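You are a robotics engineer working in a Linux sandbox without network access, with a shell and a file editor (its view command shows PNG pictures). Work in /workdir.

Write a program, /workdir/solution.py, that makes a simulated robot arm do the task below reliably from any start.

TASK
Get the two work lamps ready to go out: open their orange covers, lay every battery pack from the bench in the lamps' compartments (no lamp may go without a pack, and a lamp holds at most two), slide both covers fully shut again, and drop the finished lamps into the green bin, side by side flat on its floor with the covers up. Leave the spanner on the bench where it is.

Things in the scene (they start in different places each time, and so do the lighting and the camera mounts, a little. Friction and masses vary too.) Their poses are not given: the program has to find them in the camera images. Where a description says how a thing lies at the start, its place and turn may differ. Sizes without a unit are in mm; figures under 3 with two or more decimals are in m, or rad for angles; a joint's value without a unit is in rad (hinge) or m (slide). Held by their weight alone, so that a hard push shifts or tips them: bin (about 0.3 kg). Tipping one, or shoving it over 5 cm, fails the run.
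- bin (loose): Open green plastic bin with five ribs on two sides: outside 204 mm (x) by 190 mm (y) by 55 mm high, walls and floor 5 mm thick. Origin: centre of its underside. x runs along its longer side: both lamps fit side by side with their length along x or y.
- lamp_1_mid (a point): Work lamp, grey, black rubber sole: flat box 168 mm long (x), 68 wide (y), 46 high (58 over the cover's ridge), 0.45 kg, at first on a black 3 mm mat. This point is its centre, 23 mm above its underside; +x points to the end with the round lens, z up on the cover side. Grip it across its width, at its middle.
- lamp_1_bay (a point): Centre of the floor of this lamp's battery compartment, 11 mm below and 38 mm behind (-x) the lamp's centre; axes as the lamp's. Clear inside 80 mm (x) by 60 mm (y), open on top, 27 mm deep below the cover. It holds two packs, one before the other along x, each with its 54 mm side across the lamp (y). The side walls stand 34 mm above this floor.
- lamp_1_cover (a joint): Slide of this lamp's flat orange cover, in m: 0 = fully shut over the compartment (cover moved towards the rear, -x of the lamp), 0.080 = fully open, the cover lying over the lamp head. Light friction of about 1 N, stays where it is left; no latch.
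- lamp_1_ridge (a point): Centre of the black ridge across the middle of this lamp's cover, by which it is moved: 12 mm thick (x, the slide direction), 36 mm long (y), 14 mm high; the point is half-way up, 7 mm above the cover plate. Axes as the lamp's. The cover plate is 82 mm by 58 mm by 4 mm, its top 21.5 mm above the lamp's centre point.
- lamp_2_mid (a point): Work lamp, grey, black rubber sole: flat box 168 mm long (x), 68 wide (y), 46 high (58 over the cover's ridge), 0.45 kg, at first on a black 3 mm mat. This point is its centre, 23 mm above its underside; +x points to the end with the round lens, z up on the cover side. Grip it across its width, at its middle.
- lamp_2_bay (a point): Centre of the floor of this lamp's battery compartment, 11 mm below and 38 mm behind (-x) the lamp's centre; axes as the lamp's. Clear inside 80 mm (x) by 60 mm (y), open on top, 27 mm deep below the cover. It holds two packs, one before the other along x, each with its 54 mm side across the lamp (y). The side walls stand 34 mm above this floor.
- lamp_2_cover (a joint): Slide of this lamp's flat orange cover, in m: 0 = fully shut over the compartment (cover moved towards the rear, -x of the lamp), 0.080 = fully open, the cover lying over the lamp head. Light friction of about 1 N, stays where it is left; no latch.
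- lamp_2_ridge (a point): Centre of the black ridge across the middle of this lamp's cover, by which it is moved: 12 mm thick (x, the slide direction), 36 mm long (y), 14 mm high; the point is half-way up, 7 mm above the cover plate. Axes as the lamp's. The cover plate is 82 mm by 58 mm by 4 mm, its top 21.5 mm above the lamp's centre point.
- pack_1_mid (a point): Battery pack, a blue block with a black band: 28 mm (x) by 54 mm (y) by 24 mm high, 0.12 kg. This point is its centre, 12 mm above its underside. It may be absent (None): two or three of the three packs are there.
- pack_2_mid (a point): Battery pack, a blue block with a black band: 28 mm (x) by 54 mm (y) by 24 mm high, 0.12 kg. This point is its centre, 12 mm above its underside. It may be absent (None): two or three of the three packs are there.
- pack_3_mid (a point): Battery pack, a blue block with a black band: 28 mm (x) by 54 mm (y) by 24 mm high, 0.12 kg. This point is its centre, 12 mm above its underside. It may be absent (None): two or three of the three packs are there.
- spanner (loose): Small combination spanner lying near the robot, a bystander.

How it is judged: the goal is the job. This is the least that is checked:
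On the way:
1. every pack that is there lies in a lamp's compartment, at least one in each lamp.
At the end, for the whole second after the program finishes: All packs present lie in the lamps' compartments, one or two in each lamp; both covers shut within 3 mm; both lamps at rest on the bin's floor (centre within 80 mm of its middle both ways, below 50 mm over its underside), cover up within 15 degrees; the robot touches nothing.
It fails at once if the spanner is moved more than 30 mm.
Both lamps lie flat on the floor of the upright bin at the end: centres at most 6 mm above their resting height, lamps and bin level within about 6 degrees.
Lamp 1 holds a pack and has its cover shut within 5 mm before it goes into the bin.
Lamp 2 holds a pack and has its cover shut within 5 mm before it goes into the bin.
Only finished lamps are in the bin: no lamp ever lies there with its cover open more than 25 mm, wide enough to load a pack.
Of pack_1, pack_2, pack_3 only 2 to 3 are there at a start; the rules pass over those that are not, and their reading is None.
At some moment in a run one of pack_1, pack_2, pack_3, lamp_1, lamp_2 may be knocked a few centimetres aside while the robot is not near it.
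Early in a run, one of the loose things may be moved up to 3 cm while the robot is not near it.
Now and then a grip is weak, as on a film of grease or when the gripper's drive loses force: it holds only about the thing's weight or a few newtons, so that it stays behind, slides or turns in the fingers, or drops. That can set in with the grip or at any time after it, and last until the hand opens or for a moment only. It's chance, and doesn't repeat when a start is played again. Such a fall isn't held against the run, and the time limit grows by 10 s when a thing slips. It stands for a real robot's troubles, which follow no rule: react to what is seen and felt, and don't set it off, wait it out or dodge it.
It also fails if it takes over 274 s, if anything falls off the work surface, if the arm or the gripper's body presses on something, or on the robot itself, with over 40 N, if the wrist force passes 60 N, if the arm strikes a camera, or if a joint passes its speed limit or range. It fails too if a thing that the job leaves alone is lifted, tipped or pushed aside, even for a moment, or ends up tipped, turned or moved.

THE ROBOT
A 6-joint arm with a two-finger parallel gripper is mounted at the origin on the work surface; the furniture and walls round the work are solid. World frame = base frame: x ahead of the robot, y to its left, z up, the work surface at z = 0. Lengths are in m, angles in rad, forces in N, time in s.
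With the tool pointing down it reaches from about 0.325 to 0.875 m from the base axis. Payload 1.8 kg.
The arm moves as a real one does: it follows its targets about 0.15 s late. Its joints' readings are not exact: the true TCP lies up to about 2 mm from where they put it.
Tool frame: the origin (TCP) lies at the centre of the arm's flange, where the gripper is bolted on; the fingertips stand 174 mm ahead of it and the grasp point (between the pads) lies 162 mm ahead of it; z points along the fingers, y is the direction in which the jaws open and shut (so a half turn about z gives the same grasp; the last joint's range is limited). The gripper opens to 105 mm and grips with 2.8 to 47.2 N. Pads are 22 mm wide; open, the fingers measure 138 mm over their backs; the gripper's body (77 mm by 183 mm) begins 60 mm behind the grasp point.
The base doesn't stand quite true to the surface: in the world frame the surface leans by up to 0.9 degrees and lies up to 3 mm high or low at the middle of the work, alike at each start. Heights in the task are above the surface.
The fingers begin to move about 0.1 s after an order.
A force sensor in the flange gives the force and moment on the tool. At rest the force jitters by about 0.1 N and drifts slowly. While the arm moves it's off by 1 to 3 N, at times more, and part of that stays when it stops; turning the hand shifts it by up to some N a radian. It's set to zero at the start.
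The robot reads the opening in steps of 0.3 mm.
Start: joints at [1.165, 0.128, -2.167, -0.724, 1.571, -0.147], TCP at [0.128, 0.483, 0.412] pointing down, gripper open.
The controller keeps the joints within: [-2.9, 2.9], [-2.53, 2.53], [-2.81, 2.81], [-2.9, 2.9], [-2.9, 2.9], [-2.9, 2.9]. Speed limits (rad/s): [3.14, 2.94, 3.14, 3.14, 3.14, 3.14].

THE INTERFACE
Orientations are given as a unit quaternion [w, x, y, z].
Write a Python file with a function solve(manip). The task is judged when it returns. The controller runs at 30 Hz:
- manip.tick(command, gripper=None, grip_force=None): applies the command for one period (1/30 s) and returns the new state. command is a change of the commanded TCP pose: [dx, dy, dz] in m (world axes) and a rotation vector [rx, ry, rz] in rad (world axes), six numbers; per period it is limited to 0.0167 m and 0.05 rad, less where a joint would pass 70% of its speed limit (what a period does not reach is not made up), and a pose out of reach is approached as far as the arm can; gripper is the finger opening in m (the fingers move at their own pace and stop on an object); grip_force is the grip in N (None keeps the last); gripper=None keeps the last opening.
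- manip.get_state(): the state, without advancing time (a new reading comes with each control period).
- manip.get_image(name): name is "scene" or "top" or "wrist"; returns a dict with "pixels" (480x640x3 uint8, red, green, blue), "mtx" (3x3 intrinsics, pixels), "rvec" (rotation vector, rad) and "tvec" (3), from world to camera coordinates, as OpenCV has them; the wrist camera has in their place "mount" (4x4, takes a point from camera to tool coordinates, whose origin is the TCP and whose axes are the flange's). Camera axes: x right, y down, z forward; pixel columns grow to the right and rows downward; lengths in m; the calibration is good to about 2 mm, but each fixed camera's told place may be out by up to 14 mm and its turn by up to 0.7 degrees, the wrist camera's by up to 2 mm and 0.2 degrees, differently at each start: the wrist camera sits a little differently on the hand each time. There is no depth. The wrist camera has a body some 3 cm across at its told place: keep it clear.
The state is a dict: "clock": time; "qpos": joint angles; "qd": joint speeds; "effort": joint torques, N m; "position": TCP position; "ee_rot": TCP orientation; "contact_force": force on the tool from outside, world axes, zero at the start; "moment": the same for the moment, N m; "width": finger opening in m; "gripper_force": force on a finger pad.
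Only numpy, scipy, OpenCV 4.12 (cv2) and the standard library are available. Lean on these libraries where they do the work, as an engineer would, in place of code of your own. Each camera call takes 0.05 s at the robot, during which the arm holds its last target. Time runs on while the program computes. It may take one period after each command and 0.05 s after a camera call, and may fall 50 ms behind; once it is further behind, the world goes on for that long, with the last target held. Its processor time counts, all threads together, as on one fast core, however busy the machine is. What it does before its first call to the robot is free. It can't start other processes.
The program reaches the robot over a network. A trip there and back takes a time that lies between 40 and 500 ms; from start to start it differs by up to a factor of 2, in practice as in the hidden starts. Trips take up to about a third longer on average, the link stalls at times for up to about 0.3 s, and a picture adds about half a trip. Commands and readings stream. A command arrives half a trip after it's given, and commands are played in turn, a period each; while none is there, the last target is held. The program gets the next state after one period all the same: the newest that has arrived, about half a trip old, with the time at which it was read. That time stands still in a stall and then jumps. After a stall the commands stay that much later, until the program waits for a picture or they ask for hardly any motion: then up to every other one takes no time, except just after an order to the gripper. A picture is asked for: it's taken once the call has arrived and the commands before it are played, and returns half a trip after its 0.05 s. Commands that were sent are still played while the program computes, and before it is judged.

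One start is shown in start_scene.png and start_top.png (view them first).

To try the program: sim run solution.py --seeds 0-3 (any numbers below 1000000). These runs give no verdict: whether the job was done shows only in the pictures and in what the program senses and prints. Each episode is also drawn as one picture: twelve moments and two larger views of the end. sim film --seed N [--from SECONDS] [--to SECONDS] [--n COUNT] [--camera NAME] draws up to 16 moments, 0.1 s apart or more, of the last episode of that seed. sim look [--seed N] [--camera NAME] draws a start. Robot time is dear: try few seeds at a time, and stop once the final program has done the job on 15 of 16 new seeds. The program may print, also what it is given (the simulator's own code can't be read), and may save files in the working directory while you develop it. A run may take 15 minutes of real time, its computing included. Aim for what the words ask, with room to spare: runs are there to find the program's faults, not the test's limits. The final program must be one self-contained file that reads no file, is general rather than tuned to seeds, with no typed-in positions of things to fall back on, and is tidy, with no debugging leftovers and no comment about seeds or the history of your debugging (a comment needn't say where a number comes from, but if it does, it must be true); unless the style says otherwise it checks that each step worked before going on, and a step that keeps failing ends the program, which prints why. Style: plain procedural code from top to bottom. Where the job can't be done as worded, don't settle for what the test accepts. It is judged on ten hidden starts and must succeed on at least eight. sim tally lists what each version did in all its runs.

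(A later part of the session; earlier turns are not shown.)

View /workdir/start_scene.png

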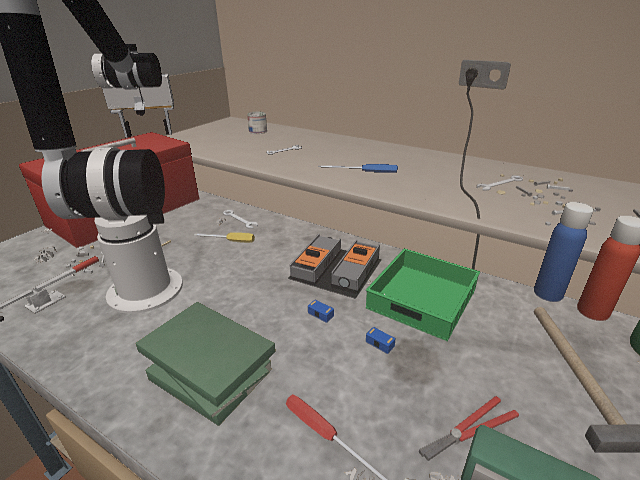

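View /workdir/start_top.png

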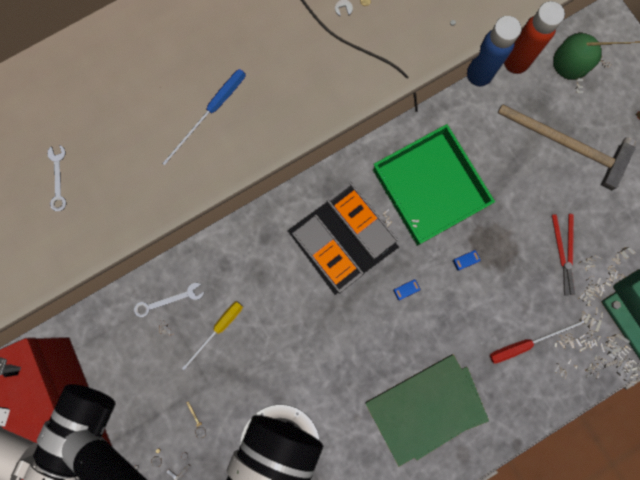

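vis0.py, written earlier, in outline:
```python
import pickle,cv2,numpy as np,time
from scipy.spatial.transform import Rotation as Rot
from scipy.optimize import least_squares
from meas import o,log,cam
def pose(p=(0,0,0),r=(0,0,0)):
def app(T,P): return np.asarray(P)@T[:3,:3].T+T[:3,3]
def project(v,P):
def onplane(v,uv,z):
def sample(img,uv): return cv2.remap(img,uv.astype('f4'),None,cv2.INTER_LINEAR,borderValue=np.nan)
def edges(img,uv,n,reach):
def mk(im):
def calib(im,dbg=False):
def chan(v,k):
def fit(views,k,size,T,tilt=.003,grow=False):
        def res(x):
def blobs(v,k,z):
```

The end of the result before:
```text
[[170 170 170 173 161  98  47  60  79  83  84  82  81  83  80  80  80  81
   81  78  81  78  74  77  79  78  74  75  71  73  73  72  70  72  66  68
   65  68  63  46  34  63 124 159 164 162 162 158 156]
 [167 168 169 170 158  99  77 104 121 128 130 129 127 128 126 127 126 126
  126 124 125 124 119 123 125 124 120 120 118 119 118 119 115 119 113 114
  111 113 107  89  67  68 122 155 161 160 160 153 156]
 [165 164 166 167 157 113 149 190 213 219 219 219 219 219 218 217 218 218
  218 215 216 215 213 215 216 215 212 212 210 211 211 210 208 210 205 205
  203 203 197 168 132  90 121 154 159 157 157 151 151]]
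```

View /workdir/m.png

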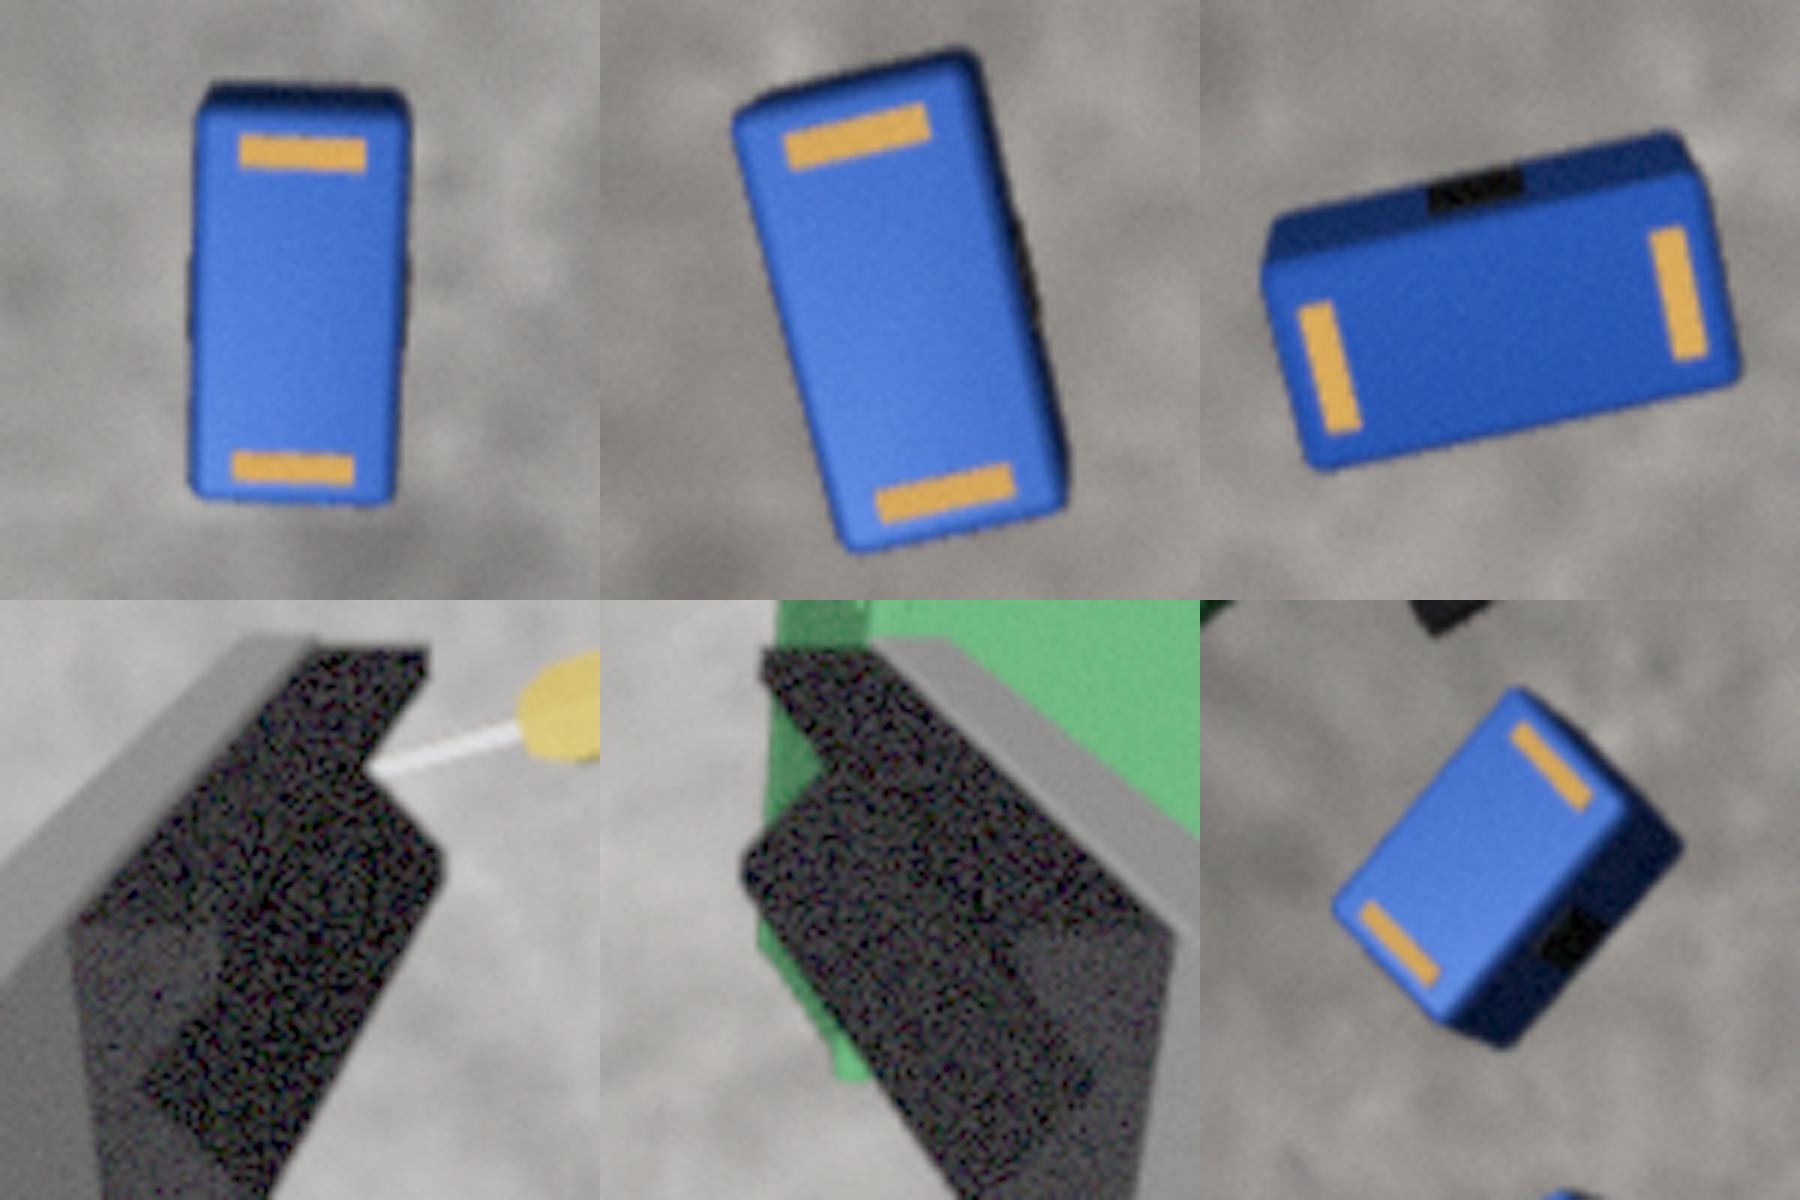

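```bash
cd /workdir; cat > t2.py <<'E'
from vis0 import *
def model(w,g):
    a,dl,st,gd=g
    poly=np.array([[a,.009,.174],[a,0,.174],[a-st,0,.174],[0,gd,.174],[-a+st,0,.174],[-a,0,.174],[-a,0,.135]])+[0,w/2+dl,0]
    P=[];D=[];S=[]
    for s in(1,-1):
        q=poly*[1,s,1]
        for i,(k,lo,hi) in enumerate([(10,.1,.8),(3,.4,.6),(10,.15,.8),(10,.2,.85),(3,.4,.6),(20,.1,.9)]):
            f=np.linspace(lo,hi,k)[:,None];P.append(q[i]+f*(q[i+1]-q[i]));D.append(np.tile(q[i+1]-q[i],(k,1)));S+=[s]*k
    return np.vstack(P),np.vstack(D),np.array(S)
x=np.array([0,0,0,.010,0,.003,.007])
ims=[o[i] for i in(2,3,5,9,14,12)]
for reach in(5,3,2,2):
    obs=[]
    for im in ims:
        v=dict(K=im['mtx'],T=pose(x[:3])@im['mount']);P,D,S=model(im['state']['width'],x[3:])
        uv=project(v,P);t=project(v,P+D*.01)-uv;n=t[:,::-1]*[1,-1];n/=np.linalg.norm(n,axis=1)[:,None];n*=-S[:,None]
        e,g=edges(-im['pixels'].max(2).astype('f4'),uv,n,reach);obs.append((im,e,n))
    r=least_squares(lambda x:np.concatenate([((project(dict(K=im['mtx'],T=pose(x[:3])@im['mount']),model(im['state']['width'],x[3:])[0])-e)*n).sum(1) for im,e,n in obs]),x,loss='soft_l1',f_scale=.3,x_scale=.001);x=r.x
    print((x*1e3).round(2),np.median(abs(r.fun)))
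np.set_printoptions(linewidth=200,suppress=True)
print(r.fun.reshape(6,-1)[[0,4,5]].round(1))
E
python3 t2.py
```

```text
[ 0.77 -0.43  0.76 10.38 -0.25  3.01  5.54] 0.21840977173510429
[ 0.72 -0.42  1.01 10.39 -0.31  2.93  5.53] 0.19984894621780494
[ 0.74 -0.42  0.92 10.38 -0.3   2.93  5.59] 0.19159606593642475
[ 0.74 -0.42  0.93 10.38 -0.3   2.93  5.58] 0.19768889639798873
[[ 0.2 -0.2  0.1  0.   0.2  0.   0.  -0.1  0.1  0.1 -0.  -0.1 -0.1  0.  -0.2 -1.4 -1.9  0.1  0.3  0.2  0.8  0.8  0.7  0.3  0.3  0.5  0.4  0.   0.   0.2 -0.1  0.2  0.1 -0.2 -0.1 -0.2  0.  -0.7 -0.1
  -0.3 -0.2  0.  -0.3  0.  -0.2 -0.4 -0.  -0.  -0.1 -0.1 -0.2 -0.3 -0.2 -0.1 -0.4 -0.3 -0.5 -0.3 -0.2 -0.3 -0.4 -0.3 -0.3 -0.3 -0.4 -0.2 -0.4 -0.3 -0.3 -0.  -0.   0.   0.1  0.1  0.1 -0.  -0.1 -0.1
  -0.4 -0.3 -0.4 -0.3 -0.2 -0.3 -0.4 -0.4 -0.4 -0.2 -0.3 -0.4 -0.5 -0.5  0.2  0.1  0.2  0.1  0.  -0.   0.1  0.2  0.2  0.2  0.2  0.1  0.3  0.2  0.   0.1  0.1  0.3  0.1  0.3]
 [ 0.1  0.   0.1 -0.   0.1  0.1  0.1  0.2  0.1  0.1  0.1  0.1  0.1  0.2 -0.2 -0.4 -0.5 -0.4 -0.6 -0.7 -0.7 -0.9 -1.   0.5  0.6  0.5  0.4  0.3  0.2  0.3  0.4  0.4  0.2 -0.1 -0.1 -0.1  0.2  0.3  0.5
   0.4  0.4 -0.1 -0.  -0.  -0.  -0.   0.   0.  -0.  -0.   0.1  0.3 -0.4 -0.1  0.  -0.1 -0.1 -0.  -0.  -0.  -0.  -0.1 -0.  -0.1 -0.1 -0.1 -0.2 -0.2 -0.1 -0.5 -0.8 -1.3 -1.7 -1.8 -2.  -2.1 -2.2 -2.3
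  -2.3 -0.1  0.   0.1  0.  -0.  -0.1 -0.1 -0.2 -0.1  0.  -0.1 -0.1 -0.2  0.2  0.1  0.2  0.3  0.1  0.1  0.1  0.1  0.3  0.2  0.2  0.2  0.4  0.4  0.3  0.2  0.4  0.4  0.3  0.3]
 [ 0.1  0.1  0.2  0.2  0.1  0.1  0.1  0.1  0.1  0.1 -2.5 -2.4 -2.4 -0.3 -1.  -1.5 -2.1 -2.2 -2.4 -2.4 -2.4 -2.5  0.7 -2.5 -2.1 -1.1 -0.   0.4  0.3  0.3  0.3  0.3  0.3  0.1 -0.  -0.   0.1  0.1  0.2
   0.   0.1  0.   0.1  0.   0.1  0.   0.1  0.   0.  -0.1  0.  -0.2  0.   0.  -0.   0.1 -0.   0.  -0.   0.   0.1 -0.  -0.  -0.  -0.  -0.  -0.  -0.  -0.  -1.5 -2.  -2.3 -2.4 -0.5 -1.5 -2.4 -1.3  1.3
  -1.8 -0.5 -0.7  0.3  0.5 -2.3 -1.9 -1.1 -0.1  0.1  0.1  0.1  0.2  0.2  0.1 -0.   0.1  0.3  0.3  0.2  0.1  0.1  0.3  0.2  0.2  0.   0.2  0.3  0.3  0.2  0.2  0.4  0.3  0.2]]
```

```bash
cd /workdir; cat > part1.py <<'E'
"""Load two work lamps with battery packs, shut their covers and put them in the bin.

The top camera gives a first rough map. Before each move the wrist camera measures the
things concerned, by fitting their known shapes to colour edges. Grips and release
heights are chosen by checking a box model of the hand against box models of the scene.
Each step is checked, and repeated from a fresh look if it did not work.

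Poses are 4x4 matrices, lengths are in metres. The "hand" frame has its origin between
the fingertips, z up the fingers, y along the jaws and x towards the wrist camera.
"""
import itertools

import cv2
import numpy as np
from scipy.optimize import least_squares
from scipy.spatial.transform import Rotation

MM = 0.001
RATE = 30
TRIES = 5

# The hand.
TIP_LENGTH = 174 * MM
CAMERA_AHEAD = 70 * MM
FINGER = np.array([22, 16.5, 72]) * MM
TRAVEL_HEIGHT = 100 * MM
NEAREST_REACH = 0.345
FAST, BRISK, SLOW = 0.22, 0.09, 0.025

# The things. A pack's frame has x along its longest side and z through its terminals.
LAMP = np.array([168, 68, 46]) * MM
COVER = np.array([82, 58, 4]) * MM
COVER_Z = 19.5 * MM
COVER_TRAVEL = 80 * MM
BAY = np.array([-38, 0, -11]) * MM
BAY_LENGTH = 80 * MM
PACK = np.array([54, 28, 24]) * MM
TERMINALS = np.array([[21, 0, 12.3], [-21, 0, 12.3]]) * MM
BIN = np.array([204, 190, 55]) * MM
BIN_WALL = 5 * MM
LENGTHWISE, CROSSWISE = 0, 1

# The fixed ledge behind the bench: direction of its normal, distance of its lip, height.
LEDGE_YAW, LEDGE_DISTANCE, LEDGE_HEIGHT = np.radians(30), 0.485, 0.14

# For each kind of thing: size of the coloured box, radius of its edges, colour threshold.
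SHAPES = {"cover": (COVER, 0, 80), "pack": (PACK, 2.5 * MM, 50), "bin": (BIN, 0, 50)}

robot = {}
scene = {}


# ---------------------------------------------------------------- geometry

def pose(position=(0, 0, 0), rotvec=(0, 0, 0)):
    T = np.eye(4)
    T[:3, :3] = cv2.Rodrigues(np.array(rotvec, float))[0]
    T[:3, 3] = position
    return T


def upright(position, yaw):
    return pose(position, (0, 0, yaw))


def yaw_of(T):
    return np.arctan2(T[1, 0], T[0, 0])


def tilt_of(T):
    return np.degrees(np.arccos(np.clip(T[2, 2], -1, 1)))


def raised(T, height):
    return pose((0, 0, height)) @ T


def at_height(T, z):
    return raised(T, z - T[2, 3])


def transform(T, points):
    return np.asarray(points) @ T[:3, :3].T + T[:3, 3]


def relative(frame, T):
    return np.linalg.inv(frame) @ T


def distance(A, B):
    return np.linalg.norm(A[:2, 3] - B[:2, 3])


def half_turns(T):
    return [T, T @ pose(rotvec=(0, 0, np.pi))]


def facing(T, yaw):
    """T or its half turn, whichever points more nearly along yaw."""
    return max(half_turns(T), key=lambda option: np.cos(yaw_of(option) - yaw))


def half_extent(T, size):
    return np.abs(T[:3, :3]) @ size / 2


def ledge_distance(T):
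    return LEDGE_DISTANCE - relative(upright((0, 0, 0), LEDGE_YAW), T)[0, 3]


def boxes_at(T, rows):
    """Boxes (pose, size) from rows of centre and size, in mm in the frame T."""
    return [(T @ pose(row[:3]), row[3:]) for row in np.array(rows) * MM]


def hand_boxes(hand, opening):
    y = (opening + FINGER[1]) / 2 / MM
    return boxes_at(hand, [(0, y, 36, *FINGER / MM), (0, -y, 36, *FINGER / MM),
                           (0, 0, 123, 77, 183, 102),
                           (70, -6, 154, 36, 36, 36),   # wrist camera
                           (-48, 0, 70, 44, 40, 50)])   # housing on the other side


def lamp_boxes(lamp):
    x = (BAY[0] + lamp["slide"]) / MM
    walls = boxes_at(lamp["pose"], [(0, 32, 0, 168, 4, 46), (0, -32, 0, 168, 4, 46),
                                    (43, 0, -3.5, 82, 68, 39), (-81, 0, -3.5, 6, 68, 39),
                                    (-38, 0, -17, 80, 68, 12),
                                    (x, 0, 19.5, 82, 58, 4), (x, 0, 28.5, 12, 36, 14)])
    return walls + [(lamp["pose"] @ pack, PACK) for pack in lamp["packs"]]


def obstacles(without=None):
    """Boxes of everything known, but for one lamp or loose pack."""
    boxes = [(upright((0, 0, 0), LEDGE_YAW) @ pose((LEDGE_DISTANCE + 0.5, 0, 0)),
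              np.array([1, 3, 2 * LEDGE_HEIGHT]))]
    boxes += boxes_at(scene["bin"], [(99.5, 0, 0, 5, 190, 55), (-99.5, 0, 0, 5, 190, 55),
                                     (0, 92.5, 0, 204, 5, 55), (0, -92.5, 0, 204, 5, 55),
                                     (0, 0, -25, 204, 190, 5)])
    for lamp in scene["lamps"]:
        if lamp is not without:
            boxes += lamp_boxes(lamp)
    return boxes + [(pack["pose"], PACK) for pack in scene["packs"] if pack is not without]


def clearance(boxes, others):
    """Smallest gap between two sets of boxes, by separating axes; negative on overlap."""
    A, B = (np.array([T for T, _ in group]) for group in (boxes, others))
    size_a, size_b = (np.array([size for _, size in group]) for group in (boxes, others))
    a, b = np.broadcast_arrays(A[:, None, :3, :3].swapaxes(2, 3), B[None, :, :3, :3].swapaxes(2, 3))
    crossed = np.cross(a[:, :, :, None], b[:, :, None]).reshape(len(A), len(B), 9, 3)
    axes = np.concatenate([a, b, crossed], axis=2)
    length = np.linalg.norm(axes, axis=3)
    apart = np.abs(np.einsum("ijkc,ijc->ijk", axes, A[:, None, :3, 3] - B[None, :, :3, 3]))
    apart -= np.einsum("ijkm,im->ijk", np.abs(axes @ a.swapaxes(2, 3)), size_a / 2)
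    apart -= np.einsum("ijkm,jm->ijk", np.abs(axes @ b.swapaxes(2, 3)), size_b / 2)
    return np.where(length > 1e-3, apart / np.maximum(length, 1e-3), -1).max(axis=2).min()


def reachable(hand):
    """Within the arm's reach, and well within the range of its last joint."""
    x, y, _ = transform(hand, (0, 0, TIP_LENGTH))
    return 0.335 < np.hypot(x, y) < 0.86 and abs(yaw_of(hand) - np.arctan2(y, x)) < np.radians(125)


def hand_clearance(hand, opening, boxes):
    return clearance(hand_boxes(hand, opening), boxes) if reachable(hand) else -1


def lowest_clear(hand, opening, boxes, limit):
    """The hand raised just enough, by at most limit, to be clear of the boxes; or None."""
    for lift in np.arange(0, limit, 0.5 * MM):
        if hand_clearance(raised(hand, lift), opening, boxes) >= 2 * MM:
            return raised(hand, lift)
    return None


# ---------------------------------------------------------------- arm and gripper

def tick(command=(0, 0, 0, 0, 0, 0), **gripper):
    robot["state"] = robot["manip"].tick(np.array(command, float), **gripper)
    return robot["state"]


def tool_pose():
    state = robot["state"]
    return pose(state["position"], Rotation.from_quat(np.roll(state["ee_rot"], -1)).as_rotvec())


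def hand_pose():
    return tool_pose() @ pose((0, 0, TIP_LENGTH), (np.pi, 0, 0))


def command(hand):
    """Shift the commanded pose to `hand` in one period."""
    flange = (0, 0, TIP_LENGTH)
    turn = cv2.Rodrigues(hand[:3, :3] @ robot["aim"][:3, :3].T)[0].ravel()
    tick(np.r_[transform(hand, flange) - transform(robot["aim"], flange), turn])
    robot["aim"] = hand


def move(hand, speed=FAST, stop=None):
    """Smooth straight move; False if stop() cut it short."""
    start, end = (np.r_[T[:3, 3], Rotation.from_matrix(T[:3, :3]).as_euler("ZYX")]
                  for T in (robot["aim"], hand))
    length, turn = np.linalg.norm((end - start)[:3]), np.linalg.norm((end - start)[3:])
    leaning = np.linalg.norm((end - start)[4:])
    duration = max((length + leaning * TIP_LENGTH) / speed, turn / 0.8, 2 * np.sqrt(length))
    steps = int(duration * RATE) + 1
    for share in (1 - np.cos(np.linspace(0, np.pi, steps + 1)[1:])) / 2:
        x = start + share * (end - start)
        command(pose(x[:3], Rotation.from_euler("ZYX", x[3:]).as_rotvec()))
        if stop and stop():
            return False
    return True


def wait_until(done, timeout):
    end = robot["state"]["clock"] + timeout
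    while not done():
        if tick()["clock"] > end:
            return False
    return True


def arrived(tolerance):
    error = relative(robot["aim"], hand_pose())
    turn = np.linalg.norm(cv2.Rodrigues(error[:3, :3])[0])
    return (np.linalg.norm(error[:3, 3]) < tolerance and turn < 5 * tolerance
            and np.abs(robot["state"]["qd"]).max() < 25 * tolerance)


def settle(tolerance=0.8 * MM):
    """Wait for the arm to arrive in free space; make up any offset that remains."""
    if not wait_until(lambda: arrived(tolerance), 2.0):
        goal, robot["aim"] = robot["aim"], hand_pose()
        move(goal, BRISK)
        wait_until(lambda: arrived(tolerance), 1.5)


def travel(hand, stop=None):
    """Go up, across above everything on the bench, then down to `hand`."""
    height = max(TRAVEL_HEIGHT, min(hand[2, 3], robot["aim"][2, 3]))
    path = [at_height(T, max(T[2, 3], height)) for T in (robot["aim"], hand)] + [hand]
    return all(move(T, FAST, stop) for T in path if not np.allclose(T, robot["aim"]))


def feel_way(hand, speed=SLOW, limit=9):
    """Move and watch the wrist force; on meeting something, back off and return False."""
    start, force = robot["aim"], robot["state"]["contact_force"]

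    def blocked():
        return np.linalg.norm(robot["state"]["contact_force"] - force) > limit

    if move(hand, speed, blocked):
        wait_until(lambda: blocked() or arrived(1.2 * MM), 1.2)
    if not blocked():
        return True
    back = start[:3, 3] - hand[:3, 3]
    free = hand_pose()[:3, 3] + 2 * MM * back / max(np.linalg.norm(back), 1e-6)
    step = (free - robot["aim"][:3, 3]) / 3
    for _ in range(3):
        command(pose(step) @ robot["aim"])
    wait_until(lambda: arrived(1.5 * MM), 1.2)
    return False


def descend(hand, last_stretch, stop=None):
    """Come down onto `hand` from above, feeling the way over the last stretch."""
    if not travel(at_height(hand, max(TRAVEL_HEIGHT, hand[2, 3] + last_stretch)), stop):
        return False
    wait_until(lambda: arrived(3 * MM), 1.5)
    if not feel_way(raised(hand, last_stretch), BRISK):
        return False
    settle()
    return not (stop and stop()) and feel_way(hand)


def rise(stop=None):
    return move(at_height(robot["aim"], max(robot["aim"][2, 3], TRAVEL_HEIGHT)), FAST / 2, stop)


def set_jaws(opening, wait=True):
    tick(gripper=opening)
    if wait:
        wait_until(lambda: abs(robot["state"]["width"] - opening) < 1.2 * MM, 1.5)


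def grip(width, force):
    """Close the jaws; True if they hold something of the expected width."""
    tick(gripper=0.0, grip_force=force)
    wait_until(lambda: robot["state"]["gripper_force"] > 0.7 * force
               or robot["state"]["width"] < width - 5 * MM, 1.8)
    for _ in range(5):
        tick()
    robot["held_width"] = robot["state"]["width"]
    return abs(robot["held_width"] - width) < 4 * MM


def dropped():
    return robot["state"]["width"] < robot["held_width"] - 5 * MM


def let_go(opening):
    set_jaws(opening)
    rise()


# ---------------------------------------------------------------- vision

def picture(name="wrist"):
    if name == "wrist":
        settle()
    image = robot["manip"].get_image(name)
    robot["state"] = robot["manip"].get_state()
    rgb = image["pixels"].astype(np.float32)
    red, green, blue = cv2.split(rgb)
    view = {"K": image["mtx"], "rgb": rgb, "cover": red - blue,
            "pack": 255 * (blue - red) / (blue + red + 30),
            "bin": 255 * (green - np.maximum(red, blue)) / (green + 30)}
    if name == "wrist":
        view["mount"] = pose(robot["mount_error"]) @ image["mount"]
        view["pose"] = tool_pose() @ view["mount"]
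        view["hand"] = hand_pose()
    else:
        view["pose"] = np.linalg.inv(pose(image["tvec"], image["rvec"]))
    return view


def project(view, points):
    rays = (np.asarray(points) - view["pose"][:3, 3]) @ view["pose"][:3, :3] @ view["K"].T
    return rays[..., :2] / rays[..., 2:]


def unproject(view, pixels, z):
    """Where the rays through the pixels meet the level z."""
    rays = np.c_[pixels, np.ones(len(pixels))] @ np.linalg.inv(view["K"]).T @ view["pose"][:3, :3].T
    eye = view["pose"][:3, 3]
    return eye + rays * (z - eye[2]) / rays[:, 2:]


def sample(image, pixels):
    return cv2.remap(image, pixels.astype(np.float32), None, cv2.INTER_LINEAR,
                     borderMode=cv2.BORDER_REPLICATE)


def find_edges(image, pixels, normals, reach):
    """The steepest fall of the image along each normal: its place and its strength."""
    steps = np.arange(-reach - 1, reach + 1.1, 0.5)
    profiles = sample(image, pixels[:, None] + normals[:, None] * steps[:, None])
    fall, steps = profiles[:, :-2] - profiles[:, 2:], steps[1:-1]
    weights = np.clip(fall - 0.4 * fall.max(axis=1, keepdims=True), 0, None)
    weights *= np.abs(steps - steps[fall.argmax(axis=1), None]) <= 1.5
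    shift = weights @ steps / (weights.sum(axis=1) + 1e-9)
    return pixels + normals * shift[:, None], fall.max(axis=1)


def calibrate_wrist_camera():
    """Correct the camera's told place from the outline of the black pads of the open hand."""
    view = picture()
    darkness = -view["rgb"].max(axis=2)
    outline = np.array([(10.4, 8.7, 174), (10.4, -0.3, 174), (7.4, -0.3, 174), (0, 5.3, 174),
                        (-7.4, -0.3, 174), (-10.4, -0.3, 174), (-10.4, -0.3, 135)]) * MM
    outline[:, 1] += robot["state"]["width"] / 2
    points = np.vstack([np.linspace(a, b, count + 4)[2:-2] for a, b, count
                        in zip(outline, outline[1:], (10, 3, 10, 10, 3, 20))])
    along = np.repeat(np.diff(outline, axis=0), (10, 3, 10, 10, 3, 20), axis=0)
    points = np.vstack([points, points * (1, -1, 1)])
    along = np.vstack([along, along * (-1, 1, -1)])

    def pixels(error, where=points):
        return project({"K": view["K"], "pose": pose(error) @ view["mount"]}, where)

    error = np.zeros(3)
    for reach in (8, 4, 2):
        normals = (pixels(error, points + 0.01 * along) - pixels(error))[:, ::-1] * (-1, 1)
        normals /= np.linalg.norm(normals, axis=1, keepdims=True)
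        edges, _ = find_edges(darkness, pixels(error), normals, reach)
        fit = least_squares(lambda x: ((pixels(x) - edges) * normals).sum(axis=1), error,
                            loss="soft_l1", f_scale=0.3, x_scale=MM)
        error = fit.x
    if np.median(np.abs(fit.fun)) > 0.6 or np.abs(error).max() > 4 * MM:
        return False
    robot["mount_error"] = error
    return True


def find_blobs(view, kind, z):
    """Patches of a thing's colour, as rectangles at level z with x along the longer side."""
    mask = (cv2.blur(view[kind], (2, 2), anchor=(0, 0)) > SHAPES[kind][2]).astype(np.uint8)
    blobs = []
    for contour in cv2.findContours(mask, cv2.RETR_EXTERNAL, cv2.CHAIN_APPROX_NONE)[0]:
        if len(contour) >= 30:
            outline = unproject(view, contour[:, 0] + 0.5, z)[:, :2].astype(np.float32)
            centre, size, angle = cv2.minAreaRect(outline)
            yaw = np.radians(angle + 90 * (size[0] < size[1]))
            blobs.append({"pose": upright((*centre, z), yaw), "contour": contour,
                          "size": np.array([max(size), min(size)])})
    return blobs


def sized(blobs, size, low, high):
    return [blob for blob in blobs
            if np.all((blob["size"] > low * size[:2]) & (blob["size"] < high * size[:2]))]


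def outline_edges(view, kind, T, reach):
    """Points on the outline of a box at T, their normals, and the colour edges near them."""
    size, radius, _ = SHAPES[kind]
    corners = np.array(list(itertools.product((-0.5, 0.5), repeat=3))) * (size - 2 * radius)
    pixels = project(view, transform(T, corners))
    hull = cv2.convexHull(pixels.astype(np.float32), returnPoints=False)[:, 0]
    points, normals = [], []
    for i, j in zip(hull, np.roll(hull, -1)):
        du, dv = pixels[j] - pixels[i]
        length = min(np.hypot(du, dv), 1000)
        for share in np.arange(3, length - 3, 3) / length:
            points.append(corners[i] + share * (corners[j] - corners[i]))
            normals.append(np.array([dv, -du]) / np.hypot(du, dv))
    points, normals = np.array(points), np.array(normals)
    rounding = normals * view["K"][0, 0] * radius / relative(view["pose"], T)[2, 3]
    expected = project(view, transform(T, points)) + rounding
    edges, strength = find_edges(view[kind], expected, normals, reach)
    in_sight = np.all((edges > 3) & (edges < (636, 380)), axis=1)   # the hand fills the rest
    found = in_sight & (strength > 12)
    return points[found], normals[found], (edges - rounding)[found], in_sight.sum()


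def fit_box(views, kind, T, level=True, terminals=None):
    """Fit a box to its outline in the views, and a pack also to its terminals in the first.

    With `level` it only turns about the vertical. Returns the pose and the share of the
    outline that fits to within a pixel."""
    def moved(x):
        turned = pose(rotvec=(0, 0, x[3]) if level else x[3:]) @ T
        turned[:3, 3] = T[:3, 3] + x[:3]
        return turned

    def misfit(x):
        box = moved(x)
        parts = [((project(view, transform(box, points)) - edges) * normals).sum(axis=1)
                 for view, (points, normals, edges, _) in zip(views, seen)]
        if terminals is not None:
            parts += [(project(views[0], transform(box, TERMINALS)) - terminals).ravel()] * 40
        return np.concatenate(parts)

    scale = [MM] * 3 + [0.02] * (1 if level else 3)
    for reach in (14, 6, 3):
        seen = [outline_edges(view, kind, T, reach) for view in views]
        count = sum(len(points) for points, *_ in seen)
        if count < 12:
            return T, 0
        fit = least_squares(misfit, np.zeros(len(scale)), loss="soft_l1", f_scale=0.5,
                            x_scale=scale, max_nfev=12)
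        T = moved(fit.x)
    return T, np.sum(np.abs(fit.fun[:count]) < 1) / sum(total for *_, total in seen)


def fit_resting(views, kind, T, slack, terminals=None):
    """Fit a box as lying level, unless it clearly leans by more than slack degrees."""
    level = fit_box(views, kind, T, True, terminals)
    leaning = fit_box(views, kind, level[0], False, terminals)
    if tilt_of(leaning[0] @ np.linalg.inv(level[0])) > slack and leaning[1] > level[1] + 0.1:
        return leaning
    return level


def find_terminals(view, blob):
    """Pairs of pixel positions of the gold terminals within a blue patch."""
    inside = cv2.fillConvexPoly(np.zeros(view["pack"].shape, np.uint8), cv2.convexHull(blob["contour"]), 1)
    gold = inside & (view["cover"] > 15)
    count, labels, stats, _ = cv2.connectedComponentsWithStats(gold)
    spots = []
    for label in range(1, count):
        ring = cv2.dilate((labels == label).astype(np.uint8), np.ones((5, 5))) > 0
        around = view["cover"][ring & (labels != label)]
        if stats[label, cv2.CC_STAT_AREA] >= 20 and np.mean(around < 15) > 0.95 and np.median(around) < -20:
            weights = np.clip(view["cover"] - np.percentile(around, 40), 0, None) * ring
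            m = cv2.moments(weights.astype(np.float32))
            length = max(cv2.minAreaRect(cv2.findNonZero((labels == label).astype(np.uint8)))[1])
            angle = np.arctan2(2 * m["mu11"], m["mu20"] - m["mu02"]) / 2
            spots.append((np.array([m["m10"], m["m01"]]) / m["m00"], length, angle))
    pairs = []
    for (a, length, angle), (b, _, _) in itertools.combinations(spots, 2):
        span = np.linalg.norm(a - b)
        square = abs(np.dot(a - b, (np.cos(angle), np.sin(angle)))) < 0.35 * span
        if square and 1.7 < span / length < 3.3:
            pairs.append(np.array([a, b]))
    return pairs


def find_packs(view):
    """All packs in a wrist picture, however they lie."""
    packs = []
    for blob in find_blobs(view, "pack", PACK[2]):
        if ledge_distance(blob["pose"]) < 0 or not 20 * MM < blob["size"][0] < 250 * MM:
            continue
        pairs = find_terminals(view, blob)
        for pair in pairs:
            ends, eye = unproject(view, pair, 0), view["pose"][:3, 3]
            ends = eye + (ends - eye) * 2 * TERMINALS[0, 0] / np.linalg.norm(ends[0] - ends[1])
            dx, dy, _ = ends[0] - ends[1]
            guess = upright(ends.mean(axis=0) - (0, 0, TERMINALS[0, 2]), np.arctan2(dy, dx))
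            T, quality = fit_resting([view], "pack", guess, 7, pair)
            packs.append({"pose": T, "quality": quality, "terminals": True})
        if not pairs and blob["size"][0] < 130 * MM:
            T, quality = fit_fallen_pack([view], at_height(blob["pose"], PACK[2] / 2))
            packs.append({"pose": T, "quality": quality, "terminals": False})
    return packs


def fit_fallen_pack(views, guess):
    """Best fit of a pack that may lie flat, lie on its side or stand on end."""
    base = upright(guess[:3, 3], yaw_of(guess) if abs(guess[2, 0]) < 0.7 else np.arctan2(guess[1, 1], guess[0, 1]))
    lies = [pose(), pose(rotvec=(np.pi / 2, 0, 0)), pose(rotvec=(0, np.pi / 2, 0)),
            upright((0, 0, 0), np.pi / 2) @ pose(rotvec=(0, np.pi / 2, 0))]
    best = max((fit_box(views, "pack", base @ lie) for lie in lies), key=lambda fit: fit[1])
    return best if len(views) == 1 else fit_resting(views, "pack", best[0], 10)


def cover_pose(lamp):
    return lamp["pose"] @ pose((BAY[0] + lamp["slide"], 0, COVER_Z))


def read_slide(view, cover):
    """How far a cover stands open if the lamp's head lies along its +x, and a score for that."""
    def strip(xs, ys, z):
        grid = np.stack(np.broadcast_arrays(xs[:, None], np.array(ys)[None], z - COVER_Z / MM), axis=2)
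        return sample(view["rgb"], project(view, transform(cover, grid * MM)))

    xs = np.arange(-135, 135, 0.25)
    slides = np.arange(-1, 81.1, 0.25)
    middle = strip(xs, np.arange(-12, 13), 16).mean(axis=1)
    flanks = strip(xs, np.r_[-26:-14, 15:27], 16).mean(axis=1)
    rail = np.median(strip(np.arange(-35, 36), np.r_[-33:-30, 31:34], 23).mean(axis=2).max(axis=1))
    grey = np.clip(2 * middle.min(axis=1) - middle.max(axis=1), 0, None) / rail
    grey = np.minimum(grey / np.clip(np.percentile(grey, 85), 0.5, 1), 1.5)

    def at(profile, x):
        return np.interp(x - BAY[0] / MM - slides, xs, profile)

    def step(x):
        change = [at(colour, x + 1) - at(colour, x - 1) for colour in flanks.T]
        size = np.linalg.norm(change, axis=0) / rail
        return size / (size + 0.15)

    def mean(first, last):
        return np.mean([at(grey, x) for x in np.linspace(first, last, 5)], axis=0)

    rim = np.clip(at(grey, -79) - at(grey, -77), 0, None)
    score = step(-84) + step(84) + np.where(slides < 2, 0.6, 1.5 * rim / (rim + 0.3))
    score -= 4 * np.clip(0.55 - mean(-83, -81), 0, None)                      # the rear wall is grey
    score -= 4 * np.clip(0.55 - mean(77, 82), 0, None) * (slides < 70)        # so is the head
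    gap = np.interp(-COVER[0] / 2 / MM - np.clip(slides / 3, 2, 10), xs, grey)
    score -= 4 * np.clip(gap - 0.55, 0, None) * (slides > 8)                  # the open bay is not
    return slides[score.argmax()] * MM, score.max()
E
cat > t3.py <<'E'
from part1 import *
import pickle,time
np.set_printoptions(linewidth=200,suppress=True,precision=2)
import part1
class M:
    def get_image(s,n): return s.im
    def get_state(s): return s.im['state']
m=M();robot.update(manip=m,mount_error=np.zeros(3));part1.settle=lambda:None
o,_=pickle.load(open('d/p1.pkl','rb'))
def V(i): m.im=o[i];return picture(o[i]['name'])
for i in(2,3,6,10):
    m.im=o[i];robot['mount_error']=np.zeros(3);print(calibrate_wrist_camera(),robot['mount_error']*1e3)
m.im=o[2];robot['mount_error']=np.zeros(3);calibrate_wrist_camera()
def sh(T):return f"{T[:3,3]*1e3} {np.degrees(yaw_of(T))%180:.1f} t{tilt_of(T):.1f}"
for i in range(2,15):
    if o[i]['name']!='wrist':continue
    v=V(i);t=time.time()
    for p in find_packs(v):print(i,'pack',sh(p['pose']),round(p['quality'],2),p['terminals'],'| sil',sh(fit_box([v],'pack',p['pose'])[0]))
    print('   ',round(time.time()-t,2))
    for b in sized(find_blobs(v,'cover',.045),COVER,.85,1.2):
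        T,q=fit_resting([v],'cover',b['pose'],4);print(i,'cover',sh(T),round(q,2),[np.array(read_slide(v,c))*(1e3,1) for c in half_turns(T)],fit_box([v],'cover',T,False)[0][:2,2]*57.3)
    for b in sized(find_blobs(v,'bin',.055),BIN,.85,1.2):
        T,q=fit_box([v],'bin',raised(b['pose'],-.0275));print(i,'bin',sh(T),q,fit_box([v],'bin',T,False)[0][:2,2]*57.3)
v=V(0)
for k,z in(('pack',.02),('cover',.047),('bin',.055)):
    for b in find_blobs(v,k,z):print(k,sh(b['pose']),b['size']*1e3)
E
python3 t3.py
```

```text
True [ 0.73 -0.42  0.84]
True [ 0.71 -0.43  1.01]
True [ 0.72 -0.41  0.79]
True [ 0.65 -0.47  0.78]
2 pack [ 408.03 -290.88   22.97] 126.0 t90.0 0.32 False | sil [ 1191.04 -2239.02   -34.79] 123.3 t90.0
2 pack [431.41  88.47   7.06] 118.1 t0.0 0.97 True | sil [426.31  86.77 -34.98] 118.0 t0.0
    0.12
2 bin [ 479.83 -168.35    1.87] 121.8 t0.0 0.6276595744680851 [ 1.81 -1.49]
3 pack [431.15  89.61   7.84] 118.1 t0.0 0.94 True | sil [430.59  90.83   3.89] 118.2 t0.0
    0.04
4 pack [424.49 112.24 -21.81] 112.1 t0.0 0 False | sil [424.49 112.24 -21.81] 112.1 t0.0
4 pack [ 302.04 -330.21    9.24] 116.1 t0.0 0.98 True | sil [ 300.52 -331.05    7.02] 116.1 t0.0
4 pack [ 380.72 -339.59    8.74] 132.8 t0.0 1.0 True | sil [ 360.11 -366.75  -55.8 ] 132.7 t0.0
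    0.12
4 cover [ 501.47 -328.39   40.16] 26.5 t0.0 1.0 [array([11.75,  1.57]), array([2.  , 1.24])] [ 1.66 -0.59]
4 bin [ 468.36 -156.65   29.27] 31.7 t0.0 1.0 [ 0.63 -0.03]
5 pack [ 344.98 -461.8  -180.98] 129.7 t0.0 0.24 False | sil [ 414.49 -344.66  -11.97] 122.6 t0.0
5 pack [431.6   89.52   8.45] 118.0 t0.0 0.84 True | sil [425.99 101.49 -13.85] 117.7 t0.0
    0.08
5 bin [ 469.65 -154.93   27.63] 31.7 t0.0 0.927710843373494 [0.43 0.07]
6 pack [ 218.54 -328.36 -143.64] 116.6 t90.0 0.39 False | sil [-116.02 -286.54 -709.53] 89.7 t90.0
6 pack [ 381.15 -338.88   10.04] 132.7 t0.0 0.74 True | sil [ 365.79 -336.21  -30.4 ] 132.4 t0.0
    0.11
6 cover [ 501.33 -327.19   41.47] 26.3 t0.0 1.0 [array([11.25,  2.35]), array([2.25, 1.22])] [ 0.41 -0.08]
6 cover [ 584.45 -402.41   41.03] 26.3 t0.0 1.0 [array([2.  , 1.26]), array([22.5 ,  1.94])] [ 1.79 -0.07]
9 pack [-105.28 -298.79 -389.85] 176.3 t90.0 0.65 False | sil [-259.15 -282.37 -530.64] 7.0 t90.0
9 pack [ 347.36 -347.81  -74.81] 175.9 t90.0 0.41 False | sil [ 291.19 -335.85 -147.24] 6.9 t90.0
    0.15
9 cover [ 501.59 -326.72   40.76] 26.3 t0.0 1.0 [array([11.5 ,  1.98]), array([2.  , 1.53])] [0.39 1.44]
9 cover [ 585.03 -402.4    40.7 ] 26.3 t0.0 1.0 [array([2.5 , 1.34]), array([22.25,  1.65])] [-0.19  0.77]
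10 pack [ 370.16 -332.96  -51.45] 125.8 t90.0 0.16 False | sil [ 419.43 -317.81   16.68] 111.6 t90.0
    0.03
10 cover [ 501.87 -327.93   40.98] 26.4 t0.0 1.0 [array([11.25,  2.22]), array([2.  , 1.06])] [-0.34 -0.36]
10 cover [ 585.88 -404.18   38.5 ] 26.4 t0.0 0.83 [array([48.75,  1.1 ]), array([22.75,  2.2 ])] [-18.91  12.29]
10 bin [ 486.18 -183.35   26.71] 31.7 t0.0 0.41198501872659177 [25.75 15.78]
11 pack [ 303.32 -329.86    8.56] 116.0 t0.0 0.93 True | sil [ 300.89 -330.4     5.26] 116.1 t0.0
11 pack [ 381.98 -339.36    8.13] 132.7 t0.0 0.77 True | sil [ 373.18 -351.73  -28.65] 133.0 t0.0
    0.09
11 cover [ 502.8  -328.03   40.33] 26.5 t0.0 1.0 [array([11.5 ,  1.87]), array([2.75, 1.22])] [ 0.32 -1.13]
12 pack [ 247.74 -265.16 -117.76] 64.7 t90.0 0.56 False | sil [ 193.23 -205.76 -287.4 ] 46.7 t90.0
12 pack [ 305.78 -338.96    0.67] 116.6 t0.0 0.47 False | sil [ 304.64 -337.01    0.09] 117.0 t0.0
12 pack [ 382.01 -338.56    8.28] 132.6 t0.0 0.77 True | sil [ 381.82 -337.1     3.64] 132.6 t0.0
    0.18
12 cover [ 504.85 -326.12   37.37] 26.4 t0.0 0.79 [array([11.75,  1.92]), array([4.75, 1.57])] [2.33 0.95]
13 pack [ 302.72 -329.6     9.55] 118.8 t0.0 0.45 True | sil [ 291.56 -324.94  -23.  ] 117.4 t0.0
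13 pack [ 382.01 -338.56    8.26] 132.6 t0.0 0.7 True | sil [ 381.81 -337.05    3.44] 132.6 t0.0
    0.08
13 cover [ 504.87 -326.11   37.34] 26.4 t0.0 0.8 [array([11.75,  1.93]), array([4.75, 1.59])] [2.34 0.92]
14 pack [ -38.2  -974.4   -55.15] 118.2 t90.0 0.72 False | sil [ -40.81 -977.27  -58.87] 117.7 t90.0
14 pack [ 303.98 -329.89   11.21] 116.1 t0.0 0.72 True | sil [ 311.55 -302.82  -45.21] 114.6 t0.0
14 pack [ 382.64 -338.22    8.23] 132.3 t0.0 0.88 True | sil [ 383.4  -336.18    5.68] 132.4 t0.0
    0.14
pack [ 315.07 -324.93   20.  ] 116.1 t0.0 [55.22 28.07]
pack [ 393.57 -335.42   20.  ] 132.7 t0.0 [55.12 26.96]
pack [443.5   94.93  20.  ] 118.4 t0.0 [53.18 29.55]
pack [ 509.72 -197.61   20.  ] 31.7 t0.0 [199.02  84.66]
pack [814.17 125.27  20.  ] 139.6 t0.0 [123.8   25.94]
pack [ 875.08 -493.73   20.  ] 146.5 t0.0 [125.57  66.02]
cover [ 99.3  559.49  47.  ] 26.9 t0.0 [159.41  91.43]
cover [ 204.73 -499.11   47.  ] 111.6 t0.0 [94.68 22.73]
cover [218.27 597.5   47.  ] 28.4 t0.0 [83.21 40.84]
cover [287.03 114.95  47.  ] 138.9 t0.0 [78.49 22.99]
cover [ 443.77 -619.3    47.  ] 6.4 t0.0 [111.54  10.61]
cover [ 446.18 -644.33   47.  ] 175.0 t0.0 [108.3    8.88]
cover [ 514.43 -324.57   47.  ] 26.4 t0.0 [84.97 60.04]
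cover [ 598.42 -399.46   47.  ] 26.4 t0.0 [85.02 60.32]
cover [ 911.89 -579.73   47.  ] 131.5 t0.0 [101.5  61.8]
bin [  20.02 -249.9    55.  ] 35.4 t0.0 [68.38 41.87]
bin [  81.35 -407.33   55.  ] 51.5 t0.0 [47.76 33.68]
bin [  46.11 -314.51   55.  ] 173.3 t0.0 [118.3   64.67]
bin [ 141.29 -396.41   55.  ] 18.0 t0.0 [50.22 19.68]
bin [ 480.8  -151.22   55.  ] 31.9 t0.0 [209.88 195.42]
bin [ 869.18 -690.96   55.  ] 132.9 t0.0 [119.48  86.6 ]
```

```bash
cd /workdir; python3 - <<'E'
s=open('part1.py').read()
s=s.replace('''"pack": 255 * (blue - red) / (blue + red + 30),''','''"pack": np.minimum(255 * (blue - np.maximum(red, green)) / (blue + 30), 80),''')
s=s.replace('(PACK, 2.5 * MM, 50)','(PACK, 2.5 * MM, 45)')
s=s.replace('''    """The steepest fall of the image along each normal: its place and its strength."""''','''    """The steepest fall, or change of colour, along each normal: its place and strength."""''')
s=s.replace('''steps[1:-1]
    weights''','''steps[1:-1]
    if fall.ndim == 3:
        fall = np.linalg.norm(fall, axis=2)
    weights''')
s=s.replace('''    in_sight = np.all''','''    if kind == "pack":   # blur pulls the blue edge of a dark side inwards
        edges, _ = find_edges(view["rgb"], edges + 0.7 * normals, normals, 1.5)
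    in_sight = np.all''')
s=s.replace('''    score -= 4 * np.clip(0.55 - mean(77, 82), 0, None) * (slides < 70)        # so is the head
''','''    head = [grey[(xs > 44) & (xs < 119 - slide)].min(initial=1) for slide in slides]
    score -= 4 * np.clip(0.55 - np.array(head), 0, None)                      # so is the head
''')
open('part1.py','w').write(s)
E
python3 t3.py | grep -E "True|cover"|head -40
cat > probe2.py <<'E'
exec(open('part1.py').read())
import pickle
def solve(m):
    robot.update(manip=m,mount_error=np.zeros(3),state=m.get_state());robot['aim']=hand_pose()
    Y=np.radians(30)
    def H(x,y,z,yaw=Y): return upright((x,y,z),yaw)
    travel(H(.38,.05,.24));print(calibrate_wrist_camera(),robot['mount_error']*1e3)
    robot['aim']=hand_pose()
    def touch(x,y,z,yaw=Y,show=False):
        travel(H(x,y,z+.006,yaw));settle()
        for _ in range(6):tick()
        f0=robot['state']['contact_force'][2];L=[]
        for i in range(150):
            command(raised(robot['aim'],-.004/30));f=robot['state']['contact_force'][2]-f0;L.append((robot['aim'][2,3]*1e3,hand_pose()[2,3]*1e3,f))
            if f>8:break
        for i in range(12):tick();L.append((robot['aim'][2,3]*1e3,hand_pose()[2,3]*1e3,robot['state']['contact_force'][2]-f0))
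        L=np.array(L);k=np.argmax(L[:,2]>1.5);print('touch',round(x,3),round(y,3),'expected',round(z*1e3,1),'got',L[k,1].round(1),L[-1].round(1))
        if show:print(L[k-3::2].round(1))
        rise()
    def over(x,y,z): travel(H(x-.05*np.cos(Y),y-.05*np.sin(Y),z));return picture()
    v=over(.43,.09,.11);p=min(find_packs(v),key=lambda p:distance(p['pose'],H(.43,.09,0)))['pose'];print(p[:3,3])
    v=over(.46,-.16,.2);b=sized(find_blobs(v,'bin',.055),BIN,.85,1.2)[0];b=fit_box([v],'bin',raised(b['pose'],-.0275))[0];print(b[:3,3])
    v=over(.5,-.33,.11);c=min(sized(find_blobs(v,'cover',.045),COVER,.85,1.2),key=lambda p:distance(p['pose'],H(.5,-.33,0)));c=facing(fit_box([v],'cover',c['pose'])[0],Y);print(c[:3,3])
    set_jaws(0.0)
    q=transform(c,(-.024,0,.002));touch(*q,yaw_of(c),True)
    q=transform(facing(b,Y),(-.0995,0,.0275));touch(*q)
    touch(*transform(p,(0,0,.012)))
    touch(.38,.02,-.002);touch(.28,-.25,-.002);touch(.45,-.5,-.002);touch(.68,-.25,-.002,np.radians(30))
E
sim run probe2.py --seeds 2
```

```text
True [ 0.73 -0.42  0.84]
True [ 0.71 -0.43  1.01]
True [ 0.72 -0.41  0.79]
True [ 0.65 -0.47  0.78]
2 pack [431.52  88.69   8.79] 118.1 t0.0 1.0 True | sil [428.63  88.7  -12.13] 117.6 t0.0
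3 pack [431.25  89.35   8.9 ] 118.1 t0.0 1.0 True | sil [431.19  89.41   8.9 ] 118.1 t0.0
4 pack [ 303.06 -329.64   11.05] 116.1 t0.0 1.0 True | sil [ 304.08 -329.08   13.41] 116.0 t0.0
4 pack [ 381.17 -339.15   10.07] 132.8 t0.0 1.0 True | sil [ 381.43 -338.99   11.23] 132.8 t0.0
4 cover [ 501.47 -328.39   40.16] 26.5 t0.0 1.0 [array([11.75,  1.57]), array([2.  , 0.39])] [ 1.66 -0.59]
5 pack [432.19  88.31  10.16] 118.0 t0.0 0.95 True | sil [430.32  92.44   1.94] 117.7 t0.0
6 pack [ 381.72 -339.07   11.38] 132.7 t0.0 1.0 True | sil [ 371.88 -337.75  -16.82] 131.0 t0.0
6 cover [ 501.33 -327.19   41.47] 26.3 t0.0 1.0 [array([11.25,  2.35]), array([ 2.25, -0.01])] [ 0.41 -0.08]
6 cover [ 584.45 -402.41   41.03] 26.3 t0.0 1.0 [array([2.  , 0.02]), array([22.5 ,  1.94])] [ 1.79 -0.07]
9 cover [ 501.59 -326.72   40.76] 26.3 t0.0 1.0 [array([11.5 ,  1.98]), array([2.  , 0.74])] [0.39 1.44]
9 cover [ 585.03 -402.4    40.7 ] 26.3 t0.0 1.0 [array([2.5 , 0.12]), array([22.25,  1.65])] [-0.19  0.77]
10 cover [ 501.87 -327.93   40.98] 26.4 t0.0 1.0 [array([11.25,  2.22]), array([78.25, -0.49])] [-0.34 -0.36]
10 cover [ 585.88 -404.18   38.5 ] 26.4 t0.0 0.83 [array([81.  ,  0.94]), array([78.  ,  1.13])] [-18.91  12.29]
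11 pack [ 303.96 -329.7     9.58] 116.1 t0.0 1.0 True | sil [ 303.48 -329.85    9.22] 116.0 t0.0
11 pack [ 382.22 -339.2     8.95] 132.7 t0.0 0.95 True | sil [ 366.39 -345.71  -29.64] 132.7 t0.0
11 cover [ 502.8  -328.03   40.33] 26.5 t0.0 1.0 [array([11.5 ,  1.87]), array([ 2.75, -0.16])] [ 0.32 -1.13]
12 pack [ 382.   -338.82    9.15] 132.6 t0.0 1.0 True | sil [ 381.91 -338.64    8.41] 132.7 t0.0
12 cover [ 504.85 -326.12   37.37] 26.4 t0.0 0.79 [array([76.75,  1.52]), array([ 4.75, -0.4 ])] [2.33 0.95]
13 pack [ 303.11 -329.84   10.46] 118.8 t0.0 0.57 True | sil [ 292.49 -325.88  -20.42] 117.1 t0.0
13 pack [ 382.   -338.81    9.13] 132.6 t0.0 1.0 True | sil [ 381.91 -338.63    8.4 ] 132.7 t0.0
13 cover [ 504.87 -326.11   37.34] 26.4 t0.0 0.8 [array([76.75,  1.54]), array([ 4.75, -0.34])] [2.34 0.92]
14 pack [ 303.88 -330.4    12.06] 116.2 t0.0 1.0 True | sil [ 305.73 -323.99   -1.94] 115.1 t0.0
14 pack [ 382.14 -339.19   10.03] 132.3 t0.0 1.0 True | sil [ 381.57 -340.28   12.76] 132.6 t0.0
cover [ 99.3  559.49  47.  ] 26.9 t0.0 [159.41  91.43]
cover [ 204.73 -499.11   47.  ] 111.6 t0.0 [94.68 22.73]
cover [218.27 597.5   47.  ] 28.4 t0.0 [83.21 40.84]
cover [287.03 114.95  47.  ] 138.9 t0.0 [78.49 22.99]
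cover [ 443.77 -619.3    47.  ] 6.4 t0.0 [111.54  10.61]
cover [ 446.18 -644.33   47.  ] 175.0 t0.0 [108.3    8.88]
cover [ 514.43 -324.57   47.  ] 26.4 t0.0 [84.97 60.04]
cover [ 598.42 -399.46   47.  ] 26.4 t0.0 [85.02 60.32]
cover [ 911.89 -579.73   47.  ] 131.5 t0.0 [101.5  61.8]
seed 2: ran (56.44 s)
  peaks (forces smoothed over 0.04 s; joint_speed as a share of its limit): {'wrist_N': 42.29, 'joint_speed': 0.48}
  printed:
    True [ 0.68416057 -0.45064351  0.97302962]
    [0.43154424 0.08934363 0.00876094]
    [ 0.46861349 -0.15558616  0.02793606]
    [ 0.50235889 -0.32763143  0.04137863]
    touch 0.481 -0.338 expected 43.4 got 45.9 [44.6 45.5 15.7]
    [[45.5 46.2  0.1]
     [45.2 45.9  1. ]
     [45.  45.8  4.4]
     [44.7 45.7  7.4]
     [44.6 45.7  9.6]
     [44.6 45.6 11.2]
     [44.6 45.6 13.9]
     [44.6 45.5 15.5]
     [44.6 45.5 15.6]
     [44.6 45.5 15.8]]
    touch 0.384 -0.208 expected 55.4 got 53.8 [51.7 53.6 19.9]
    touch 0.432 0.089 expected 20.8 got 22.4 [21.2 22.3 15.8]
    touch 0.38 0.02 expected -2.0 got -1.3 [-2.7 -1.4 35.1]
    touch 0.28 -0.25 expected -2.0 got -0.5 [-1.6 -0.6 29.1]
    touch 0.45 -0.5 expected -2.0 got -1.2 [-3.1 -1.4 31.1]
    touch 0.68 -0.25 expected -2.0 got -2.9 [-4.8 -2.9 16.6]
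seed 2 drawn, picture: /workdir/pics/film_3_2.png
1 run
```

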